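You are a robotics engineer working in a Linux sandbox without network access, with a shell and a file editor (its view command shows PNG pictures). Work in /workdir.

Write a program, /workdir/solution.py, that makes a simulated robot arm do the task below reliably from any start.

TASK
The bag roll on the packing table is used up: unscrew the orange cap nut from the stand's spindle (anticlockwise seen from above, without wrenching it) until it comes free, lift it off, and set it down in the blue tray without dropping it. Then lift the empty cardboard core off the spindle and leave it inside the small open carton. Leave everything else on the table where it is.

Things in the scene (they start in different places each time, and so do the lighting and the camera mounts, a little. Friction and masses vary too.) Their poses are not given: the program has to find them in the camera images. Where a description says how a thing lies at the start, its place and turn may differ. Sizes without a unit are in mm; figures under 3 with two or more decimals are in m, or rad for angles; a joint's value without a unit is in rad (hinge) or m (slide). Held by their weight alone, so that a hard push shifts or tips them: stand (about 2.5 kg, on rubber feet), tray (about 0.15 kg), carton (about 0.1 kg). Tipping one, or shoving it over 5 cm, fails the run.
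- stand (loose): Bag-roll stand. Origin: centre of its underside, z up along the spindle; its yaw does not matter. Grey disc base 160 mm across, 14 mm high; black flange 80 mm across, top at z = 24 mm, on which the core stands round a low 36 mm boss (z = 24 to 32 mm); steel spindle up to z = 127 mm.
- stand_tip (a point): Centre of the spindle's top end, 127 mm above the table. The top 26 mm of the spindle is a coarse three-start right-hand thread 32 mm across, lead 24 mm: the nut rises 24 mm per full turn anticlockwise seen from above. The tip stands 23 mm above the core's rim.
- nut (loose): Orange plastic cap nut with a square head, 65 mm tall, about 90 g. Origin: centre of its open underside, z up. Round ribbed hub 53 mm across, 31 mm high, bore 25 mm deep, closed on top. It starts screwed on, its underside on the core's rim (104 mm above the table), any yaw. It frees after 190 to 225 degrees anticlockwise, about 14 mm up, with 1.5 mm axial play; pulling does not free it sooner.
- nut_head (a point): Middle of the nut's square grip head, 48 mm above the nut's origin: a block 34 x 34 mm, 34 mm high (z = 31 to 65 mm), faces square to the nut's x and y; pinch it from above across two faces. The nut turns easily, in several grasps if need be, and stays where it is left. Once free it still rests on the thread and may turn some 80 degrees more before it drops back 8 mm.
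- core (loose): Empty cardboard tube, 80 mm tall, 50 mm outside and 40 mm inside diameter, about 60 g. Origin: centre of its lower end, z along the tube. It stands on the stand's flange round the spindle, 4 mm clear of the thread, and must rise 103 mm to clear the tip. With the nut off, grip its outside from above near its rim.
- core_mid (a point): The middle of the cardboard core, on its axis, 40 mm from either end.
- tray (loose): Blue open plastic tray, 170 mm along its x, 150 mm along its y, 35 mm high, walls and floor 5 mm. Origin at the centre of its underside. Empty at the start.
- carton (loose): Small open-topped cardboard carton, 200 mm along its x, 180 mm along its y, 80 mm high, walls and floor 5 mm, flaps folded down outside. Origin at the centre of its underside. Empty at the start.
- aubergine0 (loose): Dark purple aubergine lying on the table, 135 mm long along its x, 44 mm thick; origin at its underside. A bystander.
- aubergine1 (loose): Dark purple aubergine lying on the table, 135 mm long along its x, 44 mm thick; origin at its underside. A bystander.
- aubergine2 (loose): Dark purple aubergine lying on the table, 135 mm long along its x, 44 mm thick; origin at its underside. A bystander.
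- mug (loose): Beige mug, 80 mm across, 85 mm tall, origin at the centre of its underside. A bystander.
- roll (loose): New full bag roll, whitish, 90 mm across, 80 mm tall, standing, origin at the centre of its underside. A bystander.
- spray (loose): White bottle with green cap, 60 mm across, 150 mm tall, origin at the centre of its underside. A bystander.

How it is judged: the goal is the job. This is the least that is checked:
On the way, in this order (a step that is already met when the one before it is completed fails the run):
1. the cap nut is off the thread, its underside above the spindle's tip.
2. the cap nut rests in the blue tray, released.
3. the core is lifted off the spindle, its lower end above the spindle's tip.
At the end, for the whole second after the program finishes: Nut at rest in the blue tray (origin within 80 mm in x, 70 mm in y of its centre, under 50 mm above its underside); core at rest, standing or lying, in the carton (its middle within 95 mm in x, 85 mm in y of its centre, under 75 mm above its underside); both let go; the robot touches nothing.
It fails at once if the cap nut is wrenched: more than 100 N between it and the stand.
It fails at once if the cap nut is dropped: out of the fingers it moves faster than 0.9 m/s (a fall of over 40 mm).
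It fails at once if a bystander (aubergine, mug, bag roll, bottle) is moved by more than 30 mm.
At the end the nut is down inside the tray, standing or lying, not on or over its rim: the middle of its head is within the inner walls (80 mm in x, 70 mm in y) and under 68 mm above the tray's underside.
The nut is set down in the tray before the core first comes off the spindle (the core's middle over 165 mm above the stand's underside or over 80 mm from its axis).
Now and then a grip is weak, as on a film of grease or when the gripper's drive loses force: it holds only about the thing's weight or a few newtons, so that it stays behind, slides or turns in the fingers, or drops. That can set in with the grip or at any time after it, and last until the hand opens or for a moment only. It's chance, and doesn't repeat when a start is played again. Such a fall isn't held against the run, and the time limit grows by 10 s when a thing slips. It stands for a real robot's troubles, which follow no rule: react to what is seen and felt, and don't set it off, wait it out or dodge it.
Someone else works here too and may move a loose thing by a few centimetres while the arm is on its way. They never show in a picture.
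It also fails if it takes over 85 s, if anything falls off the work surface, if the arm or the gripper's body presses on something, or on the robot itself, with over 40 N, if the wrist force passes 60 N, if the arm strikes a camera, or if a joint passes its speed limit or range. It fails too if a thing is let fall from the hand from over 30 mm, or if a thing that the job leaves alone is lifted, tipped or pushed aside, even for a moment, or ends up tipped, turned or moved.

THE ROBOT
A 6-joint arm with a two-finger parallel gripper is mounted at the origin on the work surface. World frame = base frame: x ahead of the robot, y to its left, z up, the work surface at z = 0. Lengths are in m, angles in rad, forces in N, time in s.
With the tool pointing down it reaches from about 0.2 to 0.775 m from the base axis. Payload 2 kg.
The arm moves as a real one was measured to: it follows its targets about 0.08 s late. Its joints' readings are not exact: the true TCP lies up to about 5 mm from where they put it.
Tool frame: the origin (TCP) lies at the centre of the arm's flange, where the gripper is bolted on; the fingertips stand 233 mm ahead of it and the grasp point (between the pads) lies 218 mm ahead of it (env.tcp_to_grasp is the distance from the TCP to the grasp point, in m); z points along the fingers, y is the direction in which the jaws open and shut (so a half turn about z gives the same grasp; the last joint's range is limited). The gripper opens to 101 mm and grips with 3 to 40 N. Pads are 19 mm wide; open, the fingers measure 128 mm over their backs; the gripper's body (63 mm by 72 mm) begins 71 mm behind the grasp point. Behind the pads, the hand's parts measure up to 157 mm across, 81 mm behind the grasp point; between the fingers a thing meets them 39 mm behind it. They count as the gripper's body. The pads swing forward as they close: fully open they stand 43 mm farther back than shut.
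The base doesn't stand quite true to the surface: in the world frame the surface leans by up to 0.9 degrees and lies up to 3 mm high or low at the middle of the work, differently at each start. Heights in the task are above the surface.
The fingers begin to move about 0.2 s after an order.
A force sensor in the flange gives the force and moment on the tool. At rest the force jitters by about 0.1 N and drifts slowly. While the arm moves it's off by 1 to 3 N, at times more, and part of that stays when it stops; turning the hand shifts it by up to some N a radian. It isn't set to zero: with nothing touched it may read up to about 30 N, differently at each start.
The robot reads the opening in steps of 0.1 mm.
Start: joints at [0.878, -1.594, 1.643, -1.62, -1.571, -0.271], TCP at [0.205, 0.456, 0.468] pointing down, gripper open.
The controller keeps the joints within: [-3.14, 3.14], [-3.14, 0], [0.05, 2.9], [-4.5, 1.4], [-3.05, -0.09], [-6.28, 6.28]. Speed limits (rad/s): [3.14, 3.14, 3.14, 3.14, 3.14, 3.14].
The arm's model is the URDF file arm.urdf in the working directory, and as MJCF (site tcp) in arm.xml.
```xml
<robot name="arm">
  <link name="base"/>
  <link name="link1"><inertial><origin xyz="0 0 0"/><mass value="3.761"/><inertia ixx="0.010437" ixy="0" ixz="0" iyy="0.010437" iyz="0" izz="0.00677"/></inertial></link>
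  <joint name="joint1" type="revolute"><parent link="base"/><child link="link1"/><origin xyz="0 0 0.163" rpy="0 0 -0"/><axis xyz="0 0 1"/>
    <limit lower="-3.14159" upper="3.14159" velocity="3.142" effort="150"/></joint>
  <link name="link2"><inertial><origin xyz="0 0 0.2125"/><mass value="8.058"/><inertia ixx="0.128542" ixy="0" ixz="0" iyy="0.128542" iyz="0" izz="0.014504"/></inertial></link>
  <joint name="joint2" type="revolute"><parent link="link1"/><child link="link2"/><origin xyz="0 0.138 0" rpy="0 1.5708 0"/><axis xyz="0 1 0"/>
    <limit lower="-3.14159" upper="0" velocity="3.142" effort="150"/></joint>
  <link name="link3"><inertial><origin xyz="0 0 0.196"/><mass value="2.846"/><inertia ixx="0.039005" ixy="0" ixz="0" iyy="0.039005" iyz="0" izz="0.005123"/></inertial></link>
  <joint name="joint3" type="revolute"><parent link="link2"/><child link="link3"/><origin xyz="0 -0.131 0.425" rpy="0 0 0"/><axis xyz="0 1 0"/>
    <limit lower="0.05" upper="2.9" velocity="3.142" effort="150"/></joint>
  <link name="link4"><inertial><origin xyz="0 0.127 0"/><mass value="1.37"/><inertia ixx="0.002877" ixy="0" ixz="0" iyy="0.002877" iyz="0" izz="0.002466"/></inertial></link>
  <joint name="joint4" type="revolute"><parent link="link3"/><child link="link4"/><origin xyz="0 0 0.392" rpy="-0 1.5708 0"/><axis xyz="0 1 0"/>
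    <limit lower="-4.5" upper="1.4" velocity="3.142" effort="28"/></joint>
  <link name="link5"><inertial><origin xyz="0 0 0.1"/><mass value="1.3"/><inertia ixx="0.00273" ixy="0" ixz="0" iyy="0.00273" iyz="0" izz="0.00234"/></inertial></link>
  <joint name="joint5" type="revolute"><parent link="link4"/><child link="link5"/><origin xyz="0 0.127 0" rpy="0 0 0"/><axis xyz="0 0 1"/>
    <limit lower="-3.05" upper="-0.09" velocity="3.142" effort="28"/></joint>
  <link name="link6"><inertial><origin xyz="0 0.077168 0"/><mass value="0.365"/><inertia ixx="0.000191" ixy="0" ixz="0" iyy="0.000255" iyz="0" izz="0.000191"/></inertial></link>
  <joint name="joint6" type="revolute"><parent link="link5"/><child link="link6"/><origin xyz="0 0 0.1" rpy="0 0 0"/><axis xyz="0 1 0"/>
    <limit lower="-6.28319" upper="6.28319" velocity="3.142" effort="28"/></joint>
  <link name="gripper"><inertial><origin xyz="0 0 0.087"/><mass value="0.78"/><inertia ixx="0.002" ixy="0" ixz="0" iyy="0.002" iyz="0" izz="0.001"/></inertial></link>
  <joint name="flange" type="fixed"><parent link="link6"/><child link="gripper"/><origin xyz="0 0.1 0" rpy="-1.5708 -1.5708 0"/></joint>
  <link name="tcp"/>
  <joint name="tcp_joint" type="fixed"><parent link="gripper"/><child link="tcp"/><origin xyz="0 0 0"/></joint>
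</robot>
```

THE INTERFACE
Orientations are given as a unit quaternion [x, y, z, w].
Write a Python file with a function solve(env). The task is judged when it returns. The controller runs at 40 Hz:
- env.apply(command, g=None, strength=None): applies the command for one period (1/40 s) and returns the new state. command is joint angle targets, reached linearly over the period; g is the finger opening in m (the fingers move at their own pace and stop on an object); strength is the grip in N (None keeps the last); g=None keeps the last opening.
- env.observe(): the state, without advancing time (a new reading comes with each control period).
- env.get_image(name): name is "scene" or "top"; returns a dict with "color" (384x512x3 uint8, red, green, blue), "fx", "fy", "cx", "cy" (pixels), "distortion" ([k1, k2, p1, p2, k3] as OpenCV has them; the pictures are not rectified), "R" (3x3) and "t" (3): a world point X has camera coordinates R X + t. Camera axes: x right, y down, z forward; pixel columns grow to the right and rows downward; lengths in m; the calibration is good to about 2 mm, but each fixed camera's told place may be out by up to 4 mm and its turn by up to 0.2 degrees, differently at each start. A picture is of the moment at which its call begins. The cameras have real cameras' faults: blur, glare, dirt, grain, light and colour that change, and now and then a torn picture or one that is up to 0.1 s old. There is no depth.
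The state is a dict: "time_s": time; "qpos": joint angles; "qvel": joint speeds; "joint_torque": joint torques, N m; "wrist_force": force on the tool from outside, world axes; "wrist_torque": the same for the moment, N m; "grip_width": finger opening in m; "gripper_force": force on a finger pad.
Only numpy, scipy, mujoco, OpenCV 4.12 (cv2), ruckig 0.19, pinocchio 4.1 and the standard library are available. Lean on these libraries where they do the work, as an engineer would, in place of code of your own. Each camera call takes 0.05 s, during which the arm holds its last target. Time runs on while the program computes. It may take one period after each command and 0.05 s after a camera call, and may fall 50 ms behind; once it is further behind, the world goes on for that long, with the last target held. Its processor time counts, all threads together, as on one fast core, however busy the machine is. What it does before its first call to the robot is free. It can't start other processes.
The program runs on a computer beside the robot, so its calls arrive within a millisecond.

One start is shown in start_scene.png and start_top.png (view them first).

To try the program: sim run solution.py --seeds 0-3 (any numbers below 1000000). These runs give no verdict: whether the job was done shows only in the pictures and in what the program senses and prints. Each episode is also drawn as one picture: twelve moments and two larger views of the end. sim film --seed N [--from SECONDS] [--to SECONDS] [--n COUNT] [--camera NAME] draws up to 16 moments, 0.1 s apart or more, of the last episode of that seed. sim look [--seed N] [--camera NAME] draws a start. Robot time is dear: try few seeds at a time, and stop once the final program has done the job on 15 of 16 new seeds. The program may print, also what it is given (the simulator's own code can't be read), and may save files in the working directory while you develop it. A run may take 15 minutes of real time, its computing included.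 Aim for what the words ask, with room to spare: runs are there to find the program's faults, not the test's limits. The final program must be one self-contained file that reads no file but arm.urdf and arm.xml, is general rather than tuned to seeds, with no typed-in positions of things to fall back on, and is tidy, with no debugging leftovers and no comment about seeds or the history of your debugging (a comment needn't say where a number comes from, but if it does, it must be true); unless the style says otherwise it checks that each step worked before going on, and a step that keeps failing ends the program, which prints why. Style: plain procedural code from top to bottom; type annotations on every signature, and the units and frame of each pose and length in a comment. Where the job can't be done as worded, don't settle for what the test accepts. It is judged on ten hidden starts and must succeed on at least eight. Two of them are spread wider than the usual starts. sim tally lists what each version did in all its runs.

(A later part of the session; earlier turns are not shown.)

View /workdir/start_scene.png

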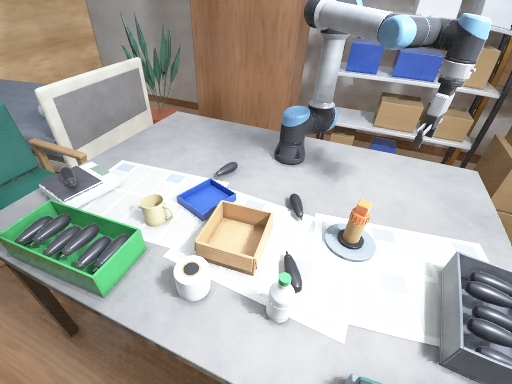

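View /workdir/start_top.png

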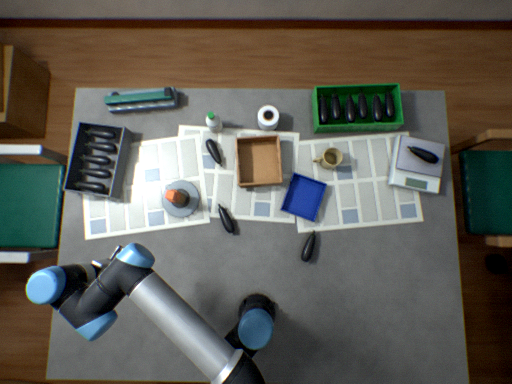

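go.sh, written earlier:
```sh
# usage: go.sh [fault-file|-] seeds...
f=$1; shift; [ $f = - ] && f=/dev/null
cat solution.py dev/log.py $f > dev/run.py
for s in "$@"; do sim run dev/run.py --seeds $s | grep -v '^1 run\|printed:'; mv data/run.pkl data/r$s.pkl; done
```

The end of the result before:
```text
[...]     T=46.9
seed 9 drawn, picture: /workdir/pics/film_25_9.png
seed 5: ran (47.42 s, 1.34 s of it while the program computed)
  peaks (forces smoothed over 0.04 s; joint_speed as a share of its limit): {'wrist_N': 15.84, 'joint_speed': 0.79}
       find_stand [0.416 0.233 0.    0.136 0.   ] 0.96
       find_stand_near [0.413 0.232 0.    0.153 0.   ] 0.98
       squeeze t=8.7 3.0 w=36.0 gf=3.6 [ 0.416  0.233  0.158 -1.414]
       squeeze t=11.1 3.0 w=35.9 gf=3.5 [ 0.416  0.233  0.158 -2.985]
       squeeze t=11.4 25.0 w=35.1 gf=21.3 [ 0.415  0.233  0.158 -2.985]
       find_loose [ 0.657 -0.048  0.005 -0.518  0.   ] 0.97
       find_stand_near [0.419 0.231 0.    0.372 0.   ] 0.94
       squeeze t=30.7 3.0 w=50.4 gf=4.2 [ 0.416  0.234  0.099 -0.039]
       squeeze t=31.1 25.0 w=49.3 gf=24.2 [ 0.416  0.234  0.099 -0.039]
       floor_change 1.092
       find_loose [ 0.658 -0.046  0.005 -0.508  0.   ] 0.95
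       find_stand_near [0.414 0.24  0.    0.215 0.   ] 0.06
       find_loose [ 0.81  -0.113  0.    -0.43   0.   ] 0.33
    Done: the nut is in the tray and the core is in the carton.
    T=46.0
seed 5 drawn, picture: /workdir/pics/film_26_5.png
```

```bash
cd /workdir; python - <<'E'
import pickle
for s,a,b in ((11,47,47.9),(5,11,11.8)):
  L,I=pickle.load(open(f'data/r{s}.pkl','rb'))
  print([(round(l[3]['time_s'],2),l[2],round(l[3]['gripper_force'],1),round(l[3]['grip_width']*1e3,1)) for l in L if a<l[3]['time_s']<b])
E
python dev/plot.py data/r5.pkl 4 26; python dev/looks.py data/r9.pkl
```

View /workdir/pics/plot.png

View /workdir/pics/a.png

```text
[(47.01, 3.0, 2.5, 34.8), (47.03, 3.0, 2.5, 34.8), (47.06, 3.0, 2.5, 34.8), (47.08, 3.0, 2.5, 34.8), (47.11, 25.0, 22.5, 33.9), (47.13, 25.0, 22.7, 33.9), (47.16, 25.0, 22.7, 33.9), (47.18, 25.0, 22.7, 33.9), (47.21, 25.0, 22.6, 33.9), (47.23, 25.0, 22.6, 33.9), (47.26, 25.0, 22.6, 33.9), (47.28, 25.0, 22.6, 33.9), (47.31, 25.0, 22.5, 33.9), (47.33, 25.0, 22.5, 33.9), (47.36, 25.0, 22.5, 33.9), (47.38, 25.0, 22.5, 33.9), (47.41, 25.0, 22.5, 33.9), (47.43, None, 22.5, 33.9), (47.46, None, 22.5, 33.9), (47.48, None, 22.4, 33.9), (47.51, None, 22.3, 33.9), (47.53, None, 22.1, 33.9), (47.56, None, 22.0, 33.9), (47.58, None, 22.0, 33.9), (47.61, None, 22.0, 33.9), (47.63, None, 22.0, 33.9), (47.66, None, 22.1, 33.9), (47.68, None, 22.2, 33.9), (47.71, None, 22.3, 33.9), (47.73, None, 22.5, 33.9), (47.76, None, 22.5, 33.9), (47.78, None, 22.5, 33.9), (47.81, None, 22.5, 33.9), (47.83, None, 22.5, 33.9), (47.86, None, 22.5, 33.9), (47.88, None, 22.5, 33.9)]
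[(11.01, 3.0, 3.5, 35.9), (11.03, 3.0, 3.5, 35.9), (11.06, 3.0, 3.5, 35.9), (11.08, 3.0, 3.5, 35.9), (11.11, 25.0, 21.2, 35.1), (11.13, 25.0, 21.1, 35.1), (11.16, 25.0, 21.2, 35.1), (11.18, 25.0, 21.2, 35.1), (11.21, 25.0, 21.2, 35.1), (11.23, 25.0, 21.3, 35.1), (11.26, 25.0, 21.3, 35.1), (11.28, 25.0, 21.3, 35.1), (11.31, 25.0, 21.3, 35.1), (11.33, 25.0, 21.3, 35.1), (11.36, 25.0, 21.3, 35.1), (11.38, 25.0, 21.3, 35.1), (11.41, 25.0, 21.3, 35.1), (11.43, None, 21.3, 35.1), (11.46, None, 21.3, 35.1), (11.48, None, 21.3, 35.1), (11.51, None, 21.3, 35.1), (11.53, None, 21.3, 35.1), (11.56, None, 21.4, 35.1), (11.58, None, 21.5, 34.9), (11.61, None, 21.5, 34.9), (11.63, None, 21.6, 34.9), (11.66, None, 21.8, 34.9), (11.68, None, 21.8, 34.9), (11.71, None, 21.8, 34.9), (11.73, None, 21.8, 34.9), (11.76, None, 21.8, 34.9), (11.78, None, 21.8, 34.9)]
```

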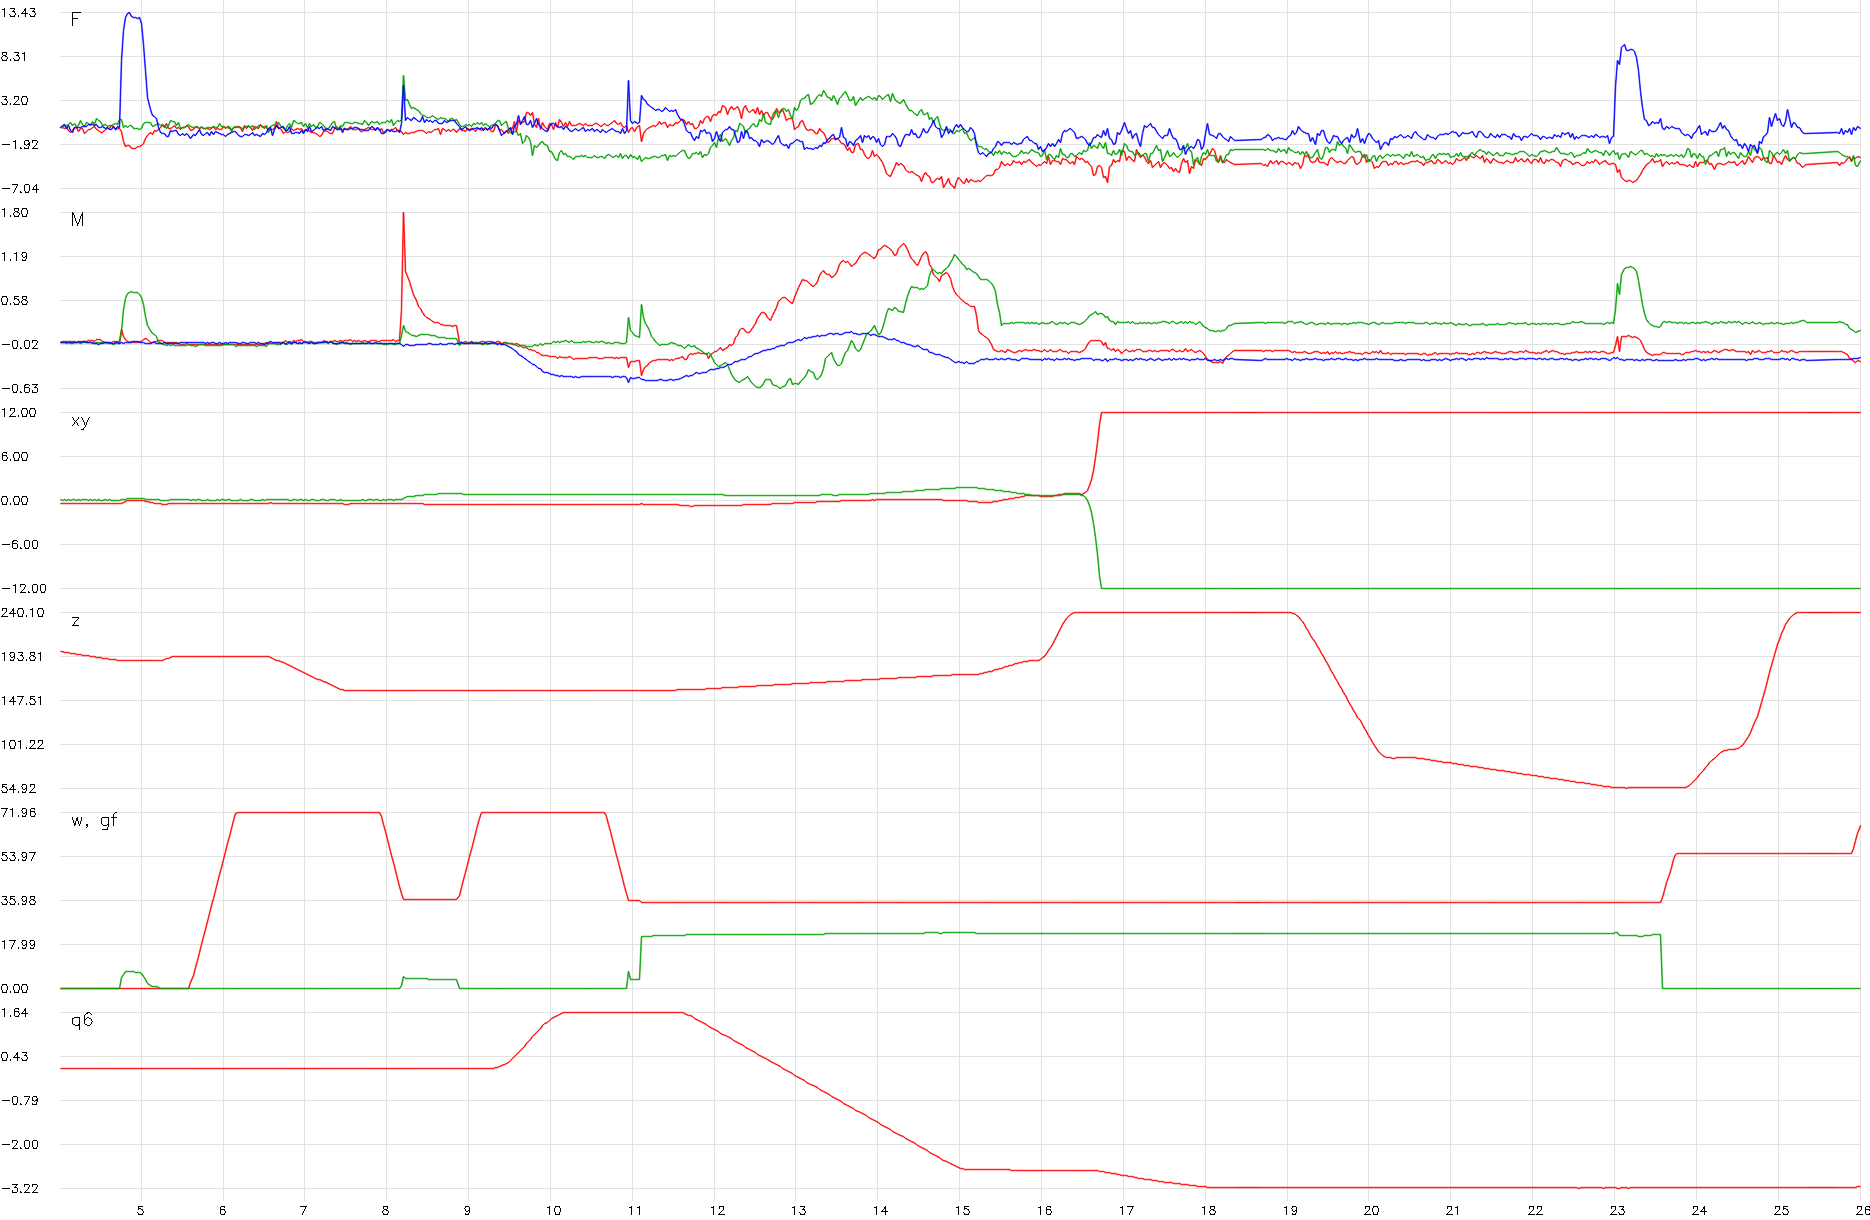

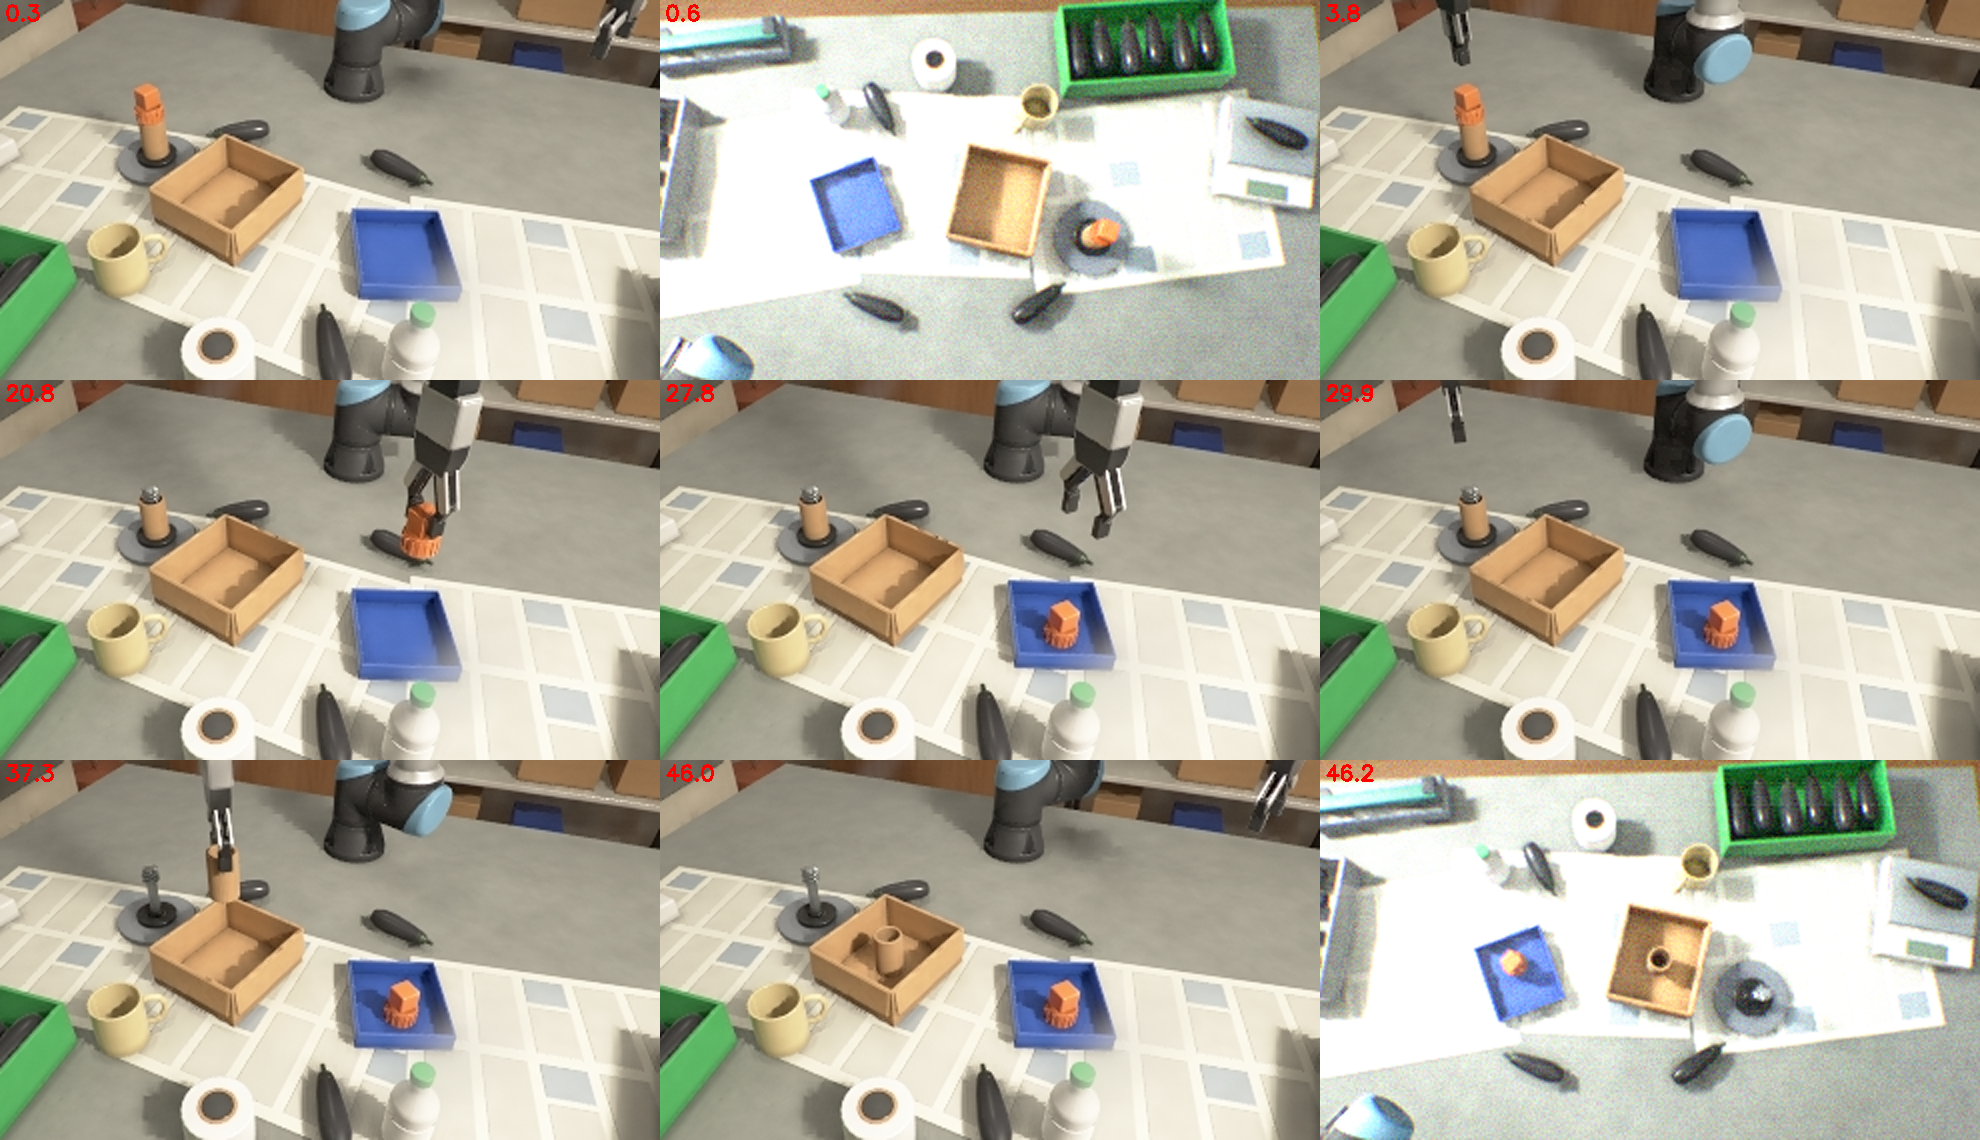

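```bash
cd /workdir; python - <<'E'
import pickle,numpy as np
np.set_printoptions(precision=2,suppress=True)
L,I=pickle.load(open(f'data/r11.pkl','rb'))
for a,b in ((11.4,13),(29.1,30.3),(46.5,47.2)):
  for l in L[::2]:
    s=l[3]
    if a<s['time_s']<b: print(round(s['time_s'],2),l[1],l[2],round(s['gripper_force'],1),round(s['grip_width']*1e3,1),s['wrist_force'],s['wrist_torque'])
  print()
E
```

```text
11.45 0.0 3.0 0.0 54.4 [-1.82  5.   -2.5 ] [ 0.   -0.03 -0.06]
11.5 0.0 3.0 0.0 48.0 [-2.22  5.23 -2.63] [-0.   -0.03 -0.06]
11.55 0.0 3.0 1.6 41.7 [-3.42  5.6  -0.06] [ 0.45  0.44 -0.02]
11.6 0.0 3.0 2.3 40.5 [-5.17  8.77  1.  ] [ 1.11  0.99 -0.  ]
11.65 0.0 3.0 2.2 40.2 [-5.04  8.28  1.18] [1.07 0.95 0.01]
11.7 0.0 3.0 2.2 39.9 [-5.02  8.61  0.94] [1.07 0.92 0.  ]
11.75 0.0 3.0 2.2 39.4 [-4.77  8.15  0.89] [1.1  0.88 0.01]
11.8 0.0 3.0 2.3 38.9 [-4.76  8.77  0.96] [ 1.16  0.89 -0.  ]
11.85 0.0 3.0 2.2 38.5 [-5.04  8.73  0.97] [1.17 0.85 0.  ]
11.9 0.0 3.0 2.2 38.0 [-4.66  8.86  0.81] [ 1.18  0.84 -0.  ]
11.95 0.0 3.0 2.2 37.5 [-4.49  9.07  1.13] [ 1.18  0.83 -0.  ]
12.0 0.0 3.0 2.2 37.1 [-4.46  8.96  1.23] [ 1.17  0.83 -0.02]
12.05 0.0 3.0 2.3 36.8 [-3.91  8.62  0.53] [ 0.99  0.7  -0.01]
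12.1 0.0 3.0 2.4 36.8 [-3.97  7.83  0.04] [ 0.72  0.47 -0.01]
12.15 0.0 3.0 2.4 36.8 [-2.99  6.93 -0.23] [ 0.56  0.33 -0.02]
12.2 0.0 3.0 2.4 36.7 [-2.65  6.63 -0.35] [ 0.42  0.23 -0.03]
12.25 0.0 3.0 2.8 33.8 [-2.06  5.19 -2.47] [-0.02 -0.03 -0.02]
12.3 0.0 3.0 3.9 33.9 [-2.06  5.46 -2.39] [ 0.04 -0.07 -0.04]
12.35 0.0 3.0 3.9 33.9 [-1.64  5.36 -1.95] [ 0.02 -0.05 -0.04]
12.4 0.0 25.0 6.4 33.8 [-1.73  5.24 -2.27] [ 0.02 -0.04 -0.05]
12.45 0.0 25.0 6.4 33.8 [-1.91  5.45 -1.89] [ 0.02 -0.04 -0.05]
12.5 0.0 25.0 6.4 33.8 [-1.79  5.36 -2.39] [ 0.02 -0.04 -0.04]
12.55 0.0 25.0 6.0 33.8 [-1.69  5.61 -1.92] [ 0.01 -0.03 -0.05]
12.6 0.0 25.0 5.9 33.8 [-2.04  5.21 -2.09] [ 0.02 -0.04 -0.05]
12.65 0.0 25.0 5.8 33.8 [-2.05  5.55 -2.15] [ 0.01 -0.04 -0.05]
12.7 0.0 25.0 5.8 33.8 [-1.88  5.08 -2.11] [ 0.02 -0.03 -0.05]
12.75 0.072 None 5.8 33.8 [-1.96  5.31 -2.25] [ 0.   -0.03 -0.04]
12.8 0.072 None 5.8 33.8 [-1.86  4.98 -2.45] [-0.01 -0.03 -0.05]
12.85 0.072 None 5.8 33.8 [-1.98  5.51 -2.41] [-0.   -0.04 -0.05]
12.9 0.072 None 5.8 33.8 [-1.85  5.34 -2.23] [ 0.   -0.03 -0.04]
12.95 0.072 None 0.0 38.9 [-1.91  5.24 -2.55] [-0.   -0.   -0.05]

29.13 0.0 3.0 2.2 38.3 [-4.42  9.06  0.58] [ 1.27  0.68 -0.01]
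29.18 0.0 3.0 2.2 37.9 [-4.64  8.96  0.54] [ 1.27  0.68 -0.  ]
29.23 0.0 3.0 2.2 37.4 [-4.25  8.96  0.99] [ 1.27  0.68 -0.  ]
29.28 0.0 3.0 2.2 37.0 [-4.37  8.96  1.21] [ 1.27  0.69 -0.01]
29.33 0.0 3.0 2.2 36.5 [-4.5   8.87  1.24] [ 1.27  0.68 -0.01]
29.38 0.0 3.0 2.2 36.0 [-4.58  8.83  0.78] [ 1.26  0.68 -0.01]
29.43 0.0 3.0 2.3 35.9 [-3.94  7.66  0.38] [ 0.95  0.51 -0.02]
29.48 0.0 3.0 2.4 35.9 [-3.47  7.23  0.65] [ 0.71  0.35 -0.02]
29.53 0.0 3.0 2.4 35.9 [-3.05  6.45  0.08] [ 0.54  0.23 -0.03]
29.58 0.0 3.0 2.4 35.8 [-2.77  6.33 -0.16] [ 0.41  0.16 -0.05]
29.63 0.0 3.0 2.4 35.8 [-2.41  6.17 -0.54] [ 0.32  0.1  -0.05]
29.68 0.0 3.0 0.6 35.5 [-2.48  4.89 -1.85] [-0.01 -0.01 -0.04]
29.73 0.0 25.0 5.5 33.8 [-2.01  5.51 -1.74] [ 0.07 -0.02 -0.03]
29.78 0.0 25.0 5.5 33.8 [-1.85  5.58 -2.09] [ 0.06 -0.01 -0.03]
29.83 0.0 25.0 6.1 33.8 [-2.08  5.57 -2.1 ] [ 0.06 -0.02 -0.04]
29.88 0.0 25.0 6.1 33.8 [-1.94  5.33 -2.09] [ 0.04 -0.01 -0.03]
29.93 0.0 25.0 6.1 33.8 [-1.98  4.86 -2.14] [ 0.03 -0.02 -0.03]
29.98 0.0 25.0 6.0 33.8 [-2.09  5.3  -1.96] [ 0.02 -0.02 -0.03]
30.03 0.072 None 6.1 33.8 [-2.15  5.47 -1.97] [ 0.02 -0.02 -0.04]
30.08 0.072 None 6.1 33.8 [-2.11  4.97 -1.9 ] [ 0.01 -0.03 -0.04]
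30.13 0.072 None 6.1 33.8 [-2.15  5.25 -1.71] [ 0.01 -0.03 -0.02]
30.18 0.072 None 6.1 33.8 [-2.33  5.42 -1.98] [ 0.01 -0.02 -0.04]
30.23 0.072 None 0.0 35.9 [-2.31  5.   -2.14] [ 0.01 -0.01 -0.05]
30.28 0.072 None 0.0 42.1 [-1.93  4.95 -2.14] [-0.   -0.01 -0.05]

46.53 0.0 3.0 2.2 37.0 [-3.94  8.69  0.92] [ 1.29  0.6  -0.01]
46.58 0.0 3.0 2.2 36.7 [-3.63  8.9   1.  ] [ 1.3   0.59 -0.01]
46.63 0.0 3.0 2.2 36.2 [-3.58  9.06  1.01] [ 1.31  0.58 -0.02]
46.68 0.0 3.0 2.2 35.8 [-3.75  8.97  1.05] [ 1.29  0.58 -0.01]
46.73 0.0 3.0 2.2 35.3 [-3.64  8.86  0.84] [ 1.32  0.59 -0.01]
46.78 0.0 3.0 2.4 34.9 [-3.97  8.61  1.28] [ 1.27  0.56 -0.  ]
46.83 0.0 3.0 2.4 34.8 [-3.24  7.34  0.16] [ 0.87  0.36 -0.02]
46.88 0.0 3.0 2.4 34.8 [-2.68  7.04 -0.3 ] [ 0.64  0.23 -0.02]
46.93 0.0 3.0 2.5 34.8 [-2.46  6.39 -0.08] [ 0.47  0.16 -0.03]
46.98 0.0 3.0 2.5 34.8 [-2.52  6.34 -0.36] [ 0.36  0.1  -0.03]
47.03 0.0 3.0 2.5 34.8 [-2.36  5.69 -0.55] [ 0.28  0.06 -0.03]
47.08 0.0 3.0 2.5 34.8 [-2.17  6.06 -0.31] [ 0.23  0.05 -0.03]
47.13 0.0 25.0 22.7 33.9 [-2.72  5.63  1.69] [ 0.23  0.19 -0.01]
47.18 0.0 25.0 22.7 33.9 [-2.5   5.54  1.39] [ 0.19  0.08 -0.01]
```

```bash
cd /workdir; PYTHONPATH=dev python - <<'E'
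from ed import rep
rep('''    width = squeeze(robot, FIRM_GRIP, widest)
    require(narrowest < width < widest, f"the fingers closed to an unexpected {width * 1000:.0f} mm")
    robot["held"] = width
    require(is_firm(robot), "the grip is weak")
''','''    for _ in range(3):
        width = squeeze(robot, FIRM_GRIP, widest)
        require(narrowest < width < widest, f"the fingers closed to an unexpected {width * 1000:.0f} mm")
        robot["held"] = width
        if is_firm(robot):
            return
        set_fingers(robot, max(width + 0.008, widest + 0.004))
    raise RuntimeError("the grip stays weak")
''')
rep("HEAD_WIDTH - 0.003, HEAD_WIDTH + 0.003","HEAD_WIDTH - 0.004, HEAD_WIDTH + 0.004")
rep("2 * CORE_RADIUS - 0.004, 2 * CORE_RADIUS + 0.003","2 * CORE_RADIUS - 0.005, 2 * CORE_RADIUS + 0.004")
rep("HEAD_WIDTH - 0.003), width","HEAD_WIDTH - 0.004), width")
rep('''    half = robot["state"]["grip_width"] / 2
    hand = [(0.05, 0.055), (0.10, 0.055), (0.14, 0.04 + half), (0.18, 0.025 + half), (0.215 - half, 0.02 + half)]
    if robot["held"]:
        hand += [(0.23, 0.045), (0.27, 0.045)]
    balls += [[tcp[0], tcp[1], tcp[2] - depth, radius] for depth, radius in hand]  # m below the TCP, m
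''','''    half = robot["state"]["grip_width"] / 2
    # Balls over the hand: tool-frame z, tool-frame y to either side, and radius, in m.
    hand = [(0.05, 0.0, 0.055), (0.10, 0.0, 0.055), (0.13, 0.02 + half / 2, 0.04)]
    hand += [(depth, half + 0.005, 0.022) for depth in np.linspace(0.15, 0.222 - half / 2, 5)]
    if robot["held"]:
        hand += [(depth, 0.0, 0.04) for depth in (0.22, 0.25, 0.275)]
    balls += [[*(tcp + side * aside * heading(robot["target"][3]) - [0, 0, depth]), radius]
              for depth, aside, radius in hand for side in (-1, 1)]
''')
rep('''solid: Solid, yaw: float) -> list[View]:
    """Bring the hand over the spindle at a yaw (rad), following the stand if it has been moved.
''','''solid: Solid, height: float, yaw: float) -> list[View]:
    """Bring the hand over the spindle, at a world height (m) and yaw (rad), following the stand if it is moved.
''')
rep('''TRAVEL_HEIGHT, yaw], TRAVEL_SPEED)
''','''TRAVEL_HEIGHT, yaw], TRAVEL_SPEED)
        move(robot, at_height(robot, height), CARRY_SPEED)
''')
rep("STAND_WITH_NUT, yaw)","STAND_WITH_NUT, SPINDLE_TIP + NUT_HEIGHT + FINGERTIP + 0.012, yaw)")
rep('''    hover_over_stand(robot, things, STAND_WITH_CORE, yaw)
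    table = things["hand_error"][2]
''','''    table = things["hand_error"][2]
    hover_over_stand(robot, things, STAND_WITH_CORE, table + SPINDLE_TIP + 0.04, yaw)
''')
rep('''    pose, match = find_box(views, *BOXES[name])
    moved = match > GOOD_MATCH and 0.012 < np.linalg.norm(pose[:2] - things[name][:2]) < 0.12
''','''    colour, solid, _ = BOXES[name]
    rough = fit(views, colour, solid, guesses_round(things[name], 0.03, things[name][3:4]))[0]
    pose, match = fit(views, colour, solid, [rough])
    moved = match > GOOD_MATCH and np.linalg.norm(pose[:2] - things[name][:2]) > 0.012
''')
rep('''    for _ in range(3):
        if not follow_box(look(robot, ("scene",)), things, name):
            break
        carry(robot, np.r_[things[name][:2], TRAVEL_HEIGHT, robot["target"][3]])
    # The last stretch is slow and long enough for a thing that has slid down in the fingers.
    resting = table + WALL + hang
    if not lower(robot, resting + 0.028, 0.15):
        lower(robot, resting - 0.015, TOUCH_SPEED)
''','''    # Look again from just over the rim, in case the box has been moved meanwhile.
    carry(robot, at_height(robot, table + BOXES[name][2][2] + hang + SLIDE))
    for _ in range(3):
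        if not follow_box(look(robot, ("scene",)), things, name):
            break
        carry(robot, np.r_[things[name][:2], robot["target"][2:]])
    resting = table + WALL + hang  # world z of the hand
    if not lower(robot, resting + SLIDE, 0.1):
        lower(robot, resting - 0.015, TOUCH_SPEED)
''')
rep('''NUT_OPENING, CORE''','''SLIDE = 0.028  # m that a thing may have slid down in the fingers unnoticed
NUT_OPENING, CORE''')
rep('''    if match > loose_match:
''','''    if match > min(loose_match, CERTAIN_MATCH):
''')
rep("GOOD_MATCH, SURE_MATCH = 0.6, 0.8","GOOD_MATCH, SURE_MATCH, CERTAIN_MATCH = 0.6, 0.75, 0.85")
E
cat > dev/f_drop.py <<'E'

_n={}
def FAULT(names,g,strength,env):
    "let go once of each thing, part-way through its carry"
    if 'carry' in names:
        k='nut' if 'attempt_nut' in names else 'core'
        _n[k]=_n.get(k,0)+1
        a={'nut':48,'core':40}[k]
        if _n[k]==a: print('   INJECTED drop',k,round(env.observe()['time_s'],1)); return .07,strength
        if _n[k]==a+12: return 0.,strength
    return g,strength
E
bash dev/go.sh dev/f_drop.py 14; python dev/looks.py data/r14.pkl
```

View /workdir/pics/a.png

```text
seed 14: ran (75.87 s, 2.32 s of it while the program computed)
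  peaks (forces smoothed over 0.04 s; joint_speed as a share of its limit): {'wrist_N': 28.02, 'joint_speed': 0.79}
       find_stand [ 0.561 -0.292  0.     0.628  0.   ] 0.97
       find_stand_near [ 0.563 -0.291  0.     0.569  0.   ] 0.98
       squeeze t=10.3 3.0 w=35.3 gf=2.3 [ 0.562 -0.291  0.157 -2.513]
       squeeze t=13.4 3.0 w=35.2 gf=2.5 [ 0.563 -0.292  0.157 -4.084]
       squeeze t=13.7 25.0 w=34.2 gf=22.6 [ 0.563 -0.292  0.157 -4.084]
       INJECTED drop nut 19.2
    nut, attempt 1, at 20.2 s: it slipped out of the fingers on the way
       find_stand [ 0.508 -0.142  0.     0.291  0.   ] 0.60
       find_loose [ 0.51  -0.147  0.     0.473  0.   ] 0.96
       squeeze t=30.3 3.0 w=34.2 gf=3.2 [ 0.514 -0.146  0.055  0.367]
       squeeze t=30.6 25.0 w=33.5 gf=23.5 [ 0.514 -0.147  0.055  0.367]
       find_loose [ 0.478 -0.017  0.032  3.486  1.571] 0.96
       find_stand_near [ 0.569 -0.286  0.     0.818  0.   ] 0.95
       squeeze t=45.6 3.0 w=50.6 gf=4.5 [ 0.565 -0.292  0.099  0.715]
       squeeze t=45.9 25.0 w=49.4 gf=23.9 [ 0.565 -0.292  0.099  0.715]
       INJECTED drop core 48.7
    core, attempt 1, at 51.0 s: it slipped out of the fingers on the way
       floor_change 0.044
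       find_loose [ 0.453 -0.025  0.005  0.324  0.   ] 0.96
       find_stand_near [ 0.566 -0.21   0.     0.292  0.   ] 0.67
       find_loose [ 0.569 -0.175  0.039  4.629  1.571] 0.88
       squeeze t=61.0 3.0 w=50.8 gf=5.0 [ 0.569 -0.215  0.041 -0.084]
       squeeze t=61.4 25.0 w=49.8 gf=26.0 [ 0.569 -0.214  0.041 -0.084]
       floor_change 0.475
       find_loose [ 0.453 -0.025  0.005  0.323  0.   ] 0.96
       find_stand_near [ 0.542 -0.244  0.     0.935  0.   ] 0.03
       find_loose [0.47  0.368 0.03  0.204 1.571] 0.54
    Done: the nut is in the tray and the core is in the carton.
    T=74.5
seed 14 drawn, picture: /workdir/pics/film_27_14.png
```

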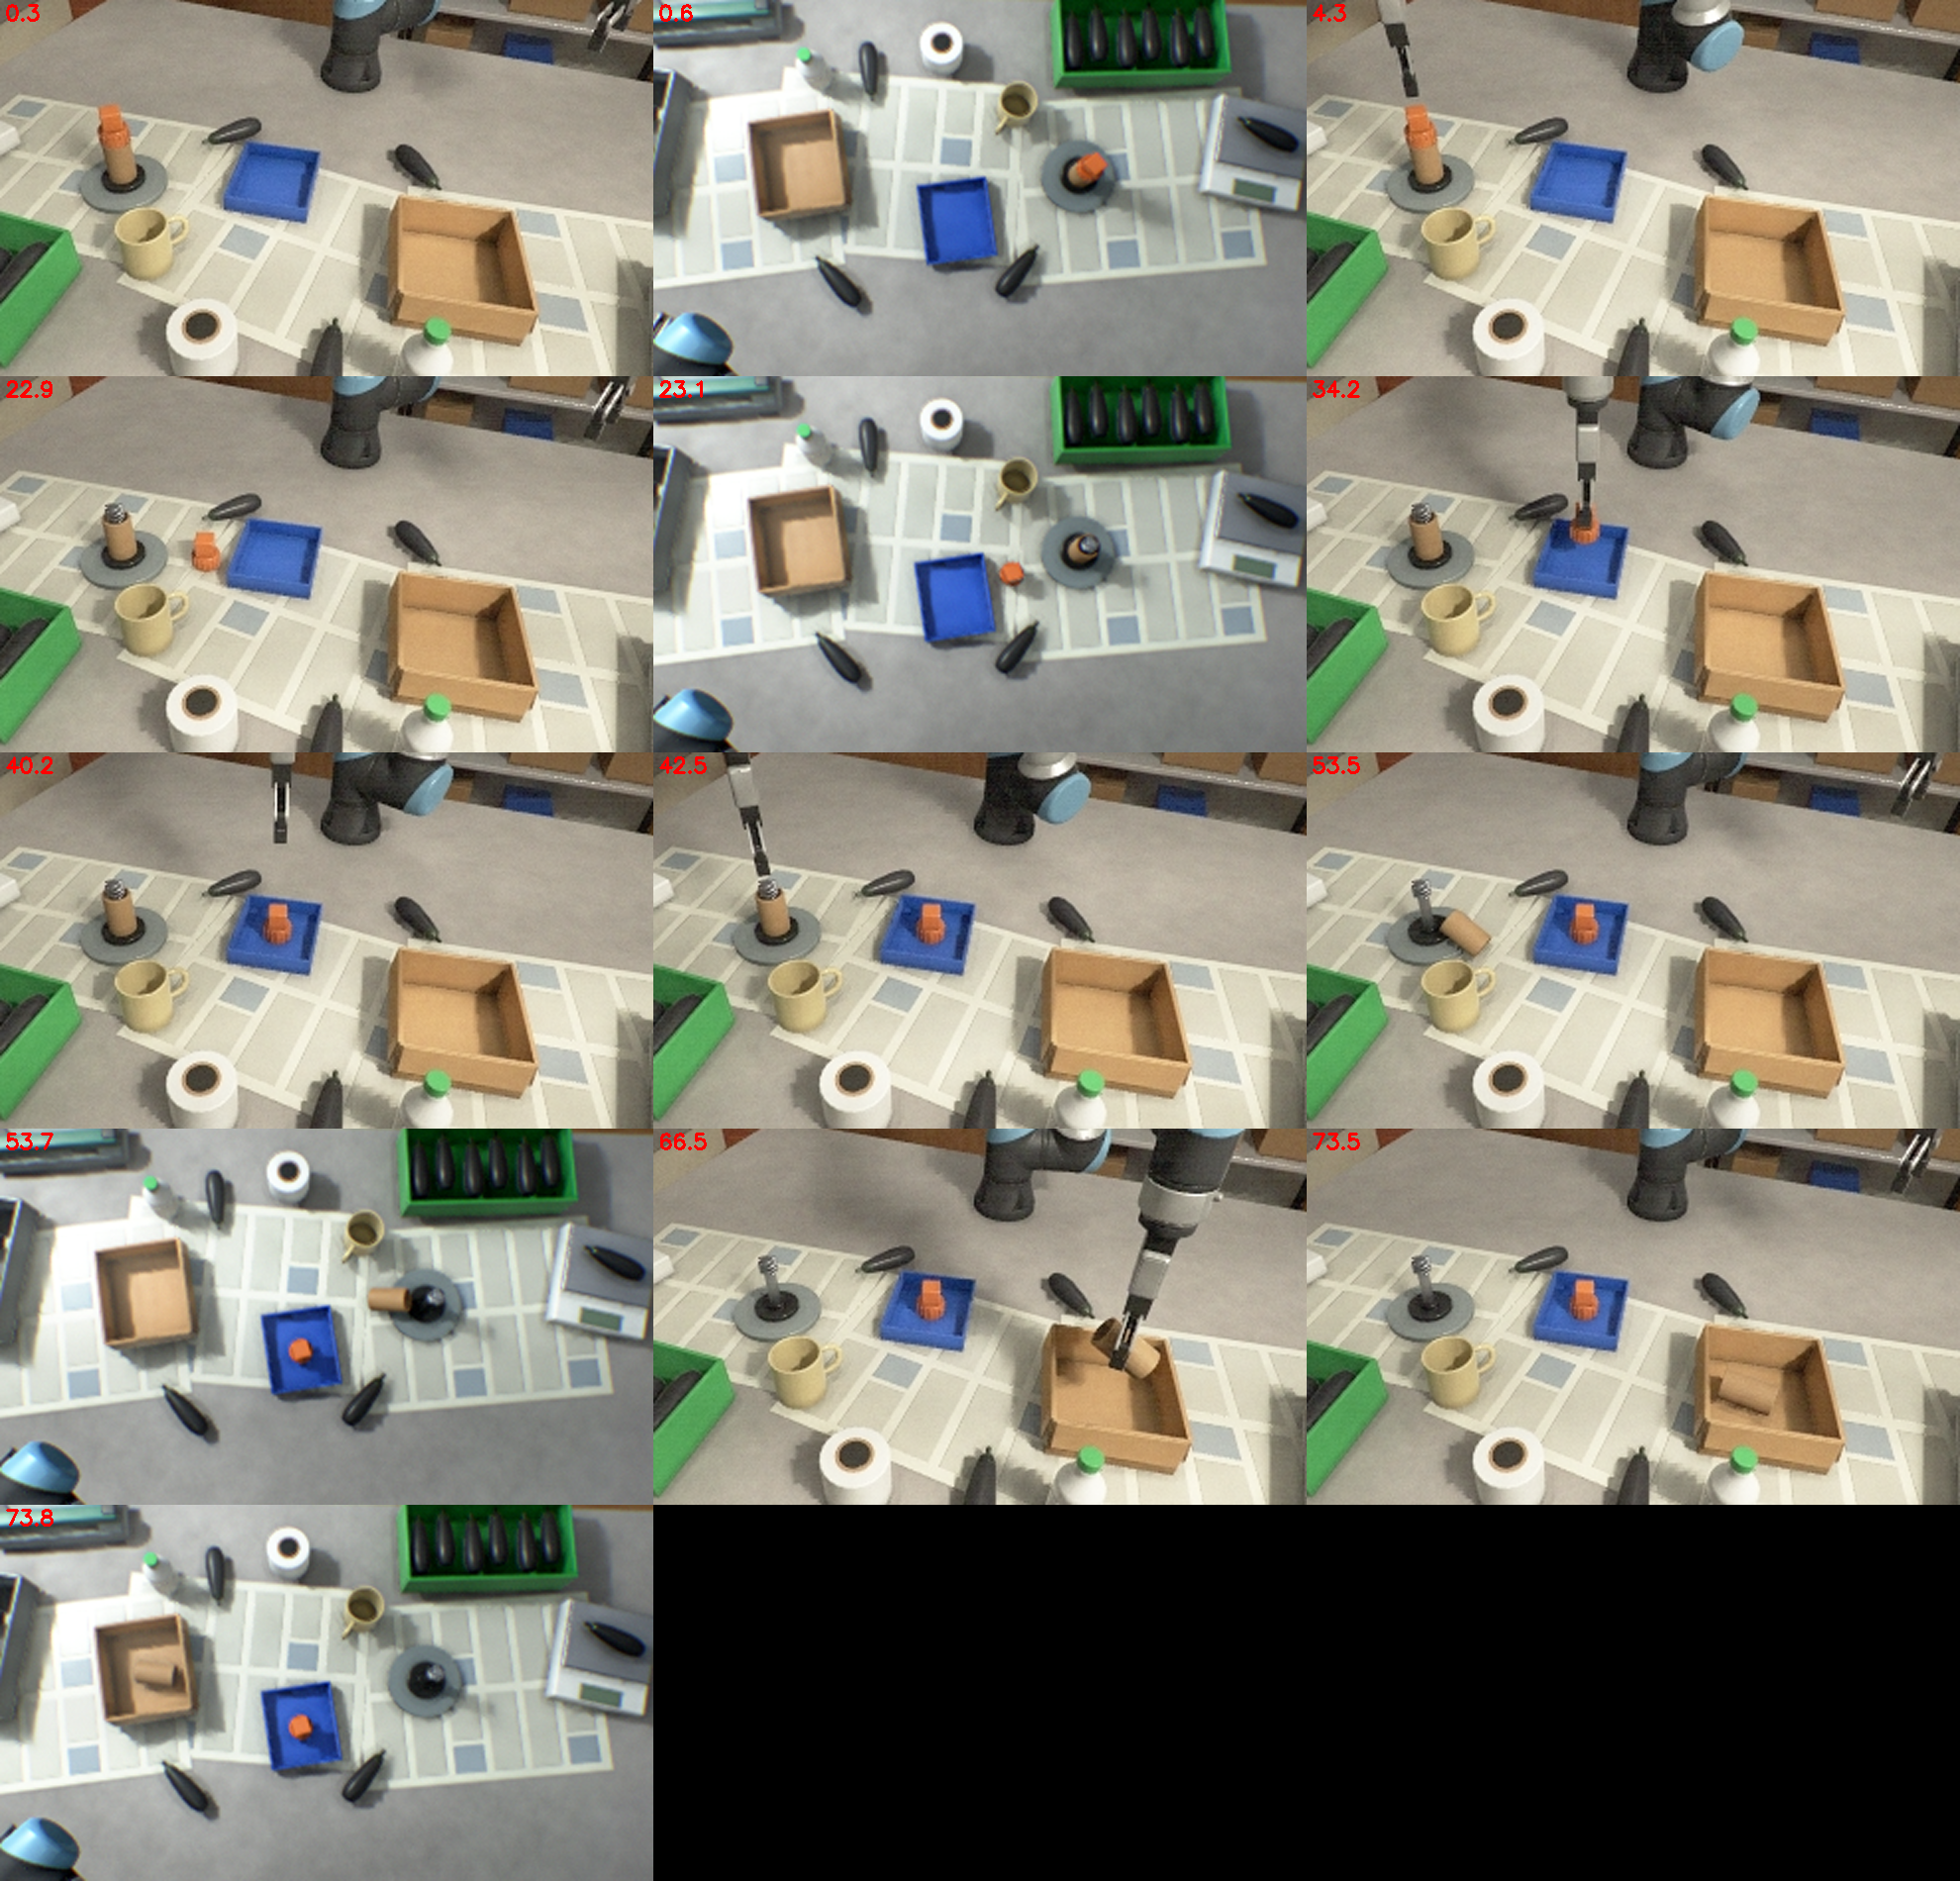

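```bash
cd /workdir; PYTHONPATH=dev python - <<'E'
from ed import rep
rep('''    stand, match = find_stand_near(views, STAND_WITH_CORE, things["stand"])
    core, loose_match = find_loose(views, things, CORE, blobs(views, "red", CORE_RADIUS, CORE_HEIGHT, 3))
    if max(match, loose_match) < SURE_MATCH and change > CORE_CHANGE:
        return "carton", things["carton"]
    require(max(match, loose_match) > GOOD_MATCH, "the core is not to be seen")
    if match < loose_match:
        return "loose", core
    note_stand(views, things, STAND_WITH_CORE, stand)
    return "spindle", stand
''','''    stand, match = find_stand_near(views, STAND_WITH_CORE, things["stand"])
    beside = things["core_lifted"] and np.linalg.norm(stand[:2] - things["stand"][:2]) > CORE_RADIUS
    if match > GOOD_MATCH and not beside:
        note_stand(views, things, STAND_WITH_CORE, stand)
        return "spindle", stand
    core, match = find_loose(views, things, CORE, blobs(views, "red", CORE_RADIUS, CORE_HEIGHT, 3))
    if change > CORE_CHANGE and (match < SURE_MATCH or beyond_walls(things, "carton", core) < 0):
        return "carton", things["carton"]
    require(match > GOOD_MATCH, "the core is not to be seen")
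    return "loose", core
''')
rep('''    lift(robot, table + SPINDLE_TIP + CORE_GRIP''','''    things["core_lifted"] = True
    lift(robot, table + SPINDLE_TIP + CORE_GRIP''')
rep('''"core_tried": False}''','''"core_tried": False, "core_lifted": False}''')
rep('''and "core_tried", whether the core may have left the spindle.''','''and the flags "core_tried" and "core_lifted".''')
rep('''        if "nut" in things:
''','''        knuckle = grasp[:3] + side * 0.06 * heading(grasp[3])
        room.append(np.linalg.norm(knuckle[:2] - things["stand"][:2]) - SPINDLE_RADIUS - 0.01)
        if "nut" in things:
''')
rep("        lower(robot, goal[2], 0.04)","        lower(robot, goal[2], 0.03)")
E
cat > dev/peaks.py <<'E'
import pickle,sys,numpy as np,itertools
for f in sys.argv[1:]:
    L,I=pickle.load(open(f,'rb'));z=np.median([l[3]['wrist_force'][2] for l in L]);o=[]
    for k,g in itertools.groupby(L,lambda l:abs(l[3]['wrist_force'][2]-z)>7):
        if k: l=max(g,key=lambda l:abs(l[3]['wrist_force'][2]-z)); o.append('%.1fs %.0fN %s'%(l[3]['time_s'],l[3]['wrist_force'][2]-z,l[4].split('<')[-3]))
    print(f,o)
E
python dev/peaks.py data/r14.pkl
cat > dev/f_lift.py <<'E'

_n={}
def FAULT(names,g,strength,env):
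    "let go once of each thing while it is lifted off"
    if 'lift' in names:
        k='nut' if 'attempt_nut' in names else 'core'
        _n[k]=_n.get(k,0)+1
        a={'nut':12,'core':30}[k]
        if _n[k]==a: print('   INJECTED slip',k,round(env.observe()['time_s'],1)); return .07,strength
    return g,strength
E
sed "s/{'nut':48,'core':40}/{'nut':58,'core':48}/" dev/f_drop.py > dev/f_drop2.py
bash dev/go.sh dev/f_lift.py 3;  bash dev/go.sh dev/f_drop2.py 8; python dev/peaks.py data/r3.pkl data/r8.pkl
```

```text
data/r14.pkl ['6.3s 11N unscrew_nut', '37.9s 27N set_down', '69.7s 10N set_down']
seed 3: stopped at 95.01 s: out of time (95.01 s, 2.86 s of it while the program computed)
  peaks (forces smoothed over 0.04 s; joint_speed as a share of its limit): {'wrist_N': 13.92, 'joint_speed': 0.79}; upsets: ['tray was moved 25 mm at 75.0 s']
       find_stand [ 0.637  0.2    0.    -0.518  0.   ] 0.91
       find_stand_near [ 0.641  0.201  0.    -0.324  0.   ] 0.95
       squeeze t=10.1 3.0 w=39.6 gf=2.4 [ 0.638  0.201  0.156 -2.566]
       squeeze t=13.4 3.0 w=40.1 gf=2.3 [ 0.636  0.204  0.156 -4.136]
       squeeze t=15.9 25.0 w=38.7 gf=19.5 [ 0.636  0.205  0.157 -4.136]
    nut, attempt 1, at 15.9 s: the fingers closed to an unexpected 39 mm
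       find_stand [ 0.637  0.2    0.    -0.513  0.   ] 0.91
       find_loose [0.497 0.198 0.026 0.029 1.571] 0.82
       find_stand_near [ 0.641  0.201  0.    -0.496  0.   ] 0.95
       squeeze t=30.4 3.0 w=39.1 gf=2.3 [ 0.638  0.201  0.156 -2.566]
       squeeze t=33.7 3.0 w=39.4 gf=2.3 [ 0.636  0.204  0.157 -4.136]
       squeeze t=36.2 25.0 w=38.1 gf=19.8 [ 0.636  0.204  0.157 -4.136]
    nut, attempt 2, at 36.2 s: the fingers closed to an unexpected 38 mm
       find_stand [0.636 0.2   0.    0.673 0.   ] 0.92
       find_loose [0.497 0.197 0.026 0.063 1.571] 0.83
       find_stand_near [0.641 0.201 0.    0.485 0.   ] 0.95
       squeeze t=50.6 3.0 w=38.7 gf=2.2 [ 0.638  0.201  0.156 -2.566]
       squeeze t=53.9 3.0 w=38.6 gf=2.4 [ 0.636  0.204  0.156 -4.136]
       squeeze t=54.2 25.0 w=37.5 gf=20.0 [ 0.636  0.204  0.156 -4.136]
       INJECTED slip nut 58.1
    nut, attempt 3, at 58.4 s: it slipped out of the fingers while being lifted
       find_stand [0.636 0.201 0.    0.256 0.   ] 0.89
       find_loose [0.512 0.199 0.    0.449 0.   ] 0.89
       find_stand_near [0.635 0.202 0.    0.167 0.   ] 0.93
       squeeze t=69.7 3.0 w=35.9 gf=3.8 [ 0.636  0.205  0.172 -1.257]
       squeeze t=72.2 3.0 w=35.9 gf=3.7 [ 0.636  0.205  0.172 -2.827]
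       squeeze t=72.5 25.0 w=34.8 gf=24.8 [ 0.636  0.205  0.172 -2.827]
       find_loose [ 0.59  -0.073  0.032  3.584  1.571] 0.98
       find_stand_near [0.643 0.199 0.    0.452 0.   ] 0.90
       find_stand_near [0.644 0.199 0.    0.448 0.   ] 0.92
       squeeze t=94.0 3.0 w=53.1 gf=2.2 [0.642 0.202 0.098 0.023]
       squeeze t=94.3 25.0 w=49.7 gf=24.6 [0.64  0.202 0.099 0.023]
seed 3 drawn, picture: /workdir/pics/film_28_3.png
seed 8: ran (81.61 s, 2.16 s of it while the program computed)
  peaks (forces smoothed over 0.04 s; joint_speed as a share of its limit): {'wrist_N': 24.43, 'joint_speed': 0.79}; upsets: ['tray was moved 16 mm at 37.7 s']
       find_stand [0.477 0.366 0.    1.236 0.   ] 0.93
       find_stand_near [0.482 0.366 0.    1.212 0.   ] 0.96
       squeeze t=9.5 3.0 w=37.0 gf=2.1 [ 0.477  0.369  0.155 -1.833]
       squeeze t=12.7 3.0 w=36.8 gf=2.5 [ 0.474  0.37   0.156 -3.403]
       squeeze t=13.1 25.0 w=35.7 gf=20.9 [ 0.473  0.37   0.156 -3.403]
       INJECTED drop nut 18.9
    nut, attempt 1, at 21.4 s: it slipped out of the fingers on the way
       find_stand [ 0.528  0.179  0.    -0.059  0.   ] 0.52
       find_loose [ 0.509  0.194  0.026 -0.228  1.571] 0.87
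       squeeze t=32.6 3.0 w=50.8 gf=5.0 [ 0.522  0.196  0.026 -1.799]
       squeeze t=32.9 25.0 w=49.8 gf=25.0 [ 0.522  0.196  0.026 -1.799]
       find_loose [ 0.531 -0.357  0.032  3.14   1.571] 0.94
       find_stand_near [0.486 0.365 0.    1.202 0.   ] 0.92
       squeeze t=50.5 3.0 w=49.4 gf=4.6 [ 0.474  0.372  0.096 -0.2  ]
       squeeze t=50.8 25.0 w=48.6 gf=23.8 [ 0.473  0.372  0.097 -0.2  ]
       INJECTED drop core 53.8
    core, attempt 1, at 55.5 s: it slipped out of the fingers on the way
       floor_change 0.053
       find_loose [ 0.469 -0.354  0.032  6.065  1.571] 0.93
       find_stand_near [0.475 0.331 0.    0.778 0.   ] 0.57
       find_loose [0.606 0.153 0.025 2.981 1.571] 0.82
       squeeze t=66.3 3.0 w=50.8 gf=4.1 [ 0.564  0.166  0.024 -1.732]
       squeeze t=66.6 25.0 w=49.8 gf=24.3 [ 0.564  0.166  0.025 -1.732]
       floor_change 0.554
       find_loose [ 0.469 -0.355  0.032 -0.213  1.571] 0.93
       find_stand_near [0.476 0.331 0.    1.436 0.   ] 0.56
       find_loose [ 0.401 -0.213  0.025  1.605  1.571] 0.58
    Done: the nut is in the tray and the core is in the carton.
    T=80.2
seed 8 drawn, picture: /workdir/pics/film_29_8.png
mv: cannot stat 'data/run.pkl': No such file or directory
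Traceback (most recent call last):
  File "/workdir/dev/peaks.py", line 3, in <module>
    L,I=pickle.load(open(f,'rb'));z=np.median([l[3]['wrist_force'][2] for l in L]);o=[]
                    ~~~~^^^^^^^^
FileNotFoundError: [Errno 2] No such file or directory: 'data/r3.pkl'
```

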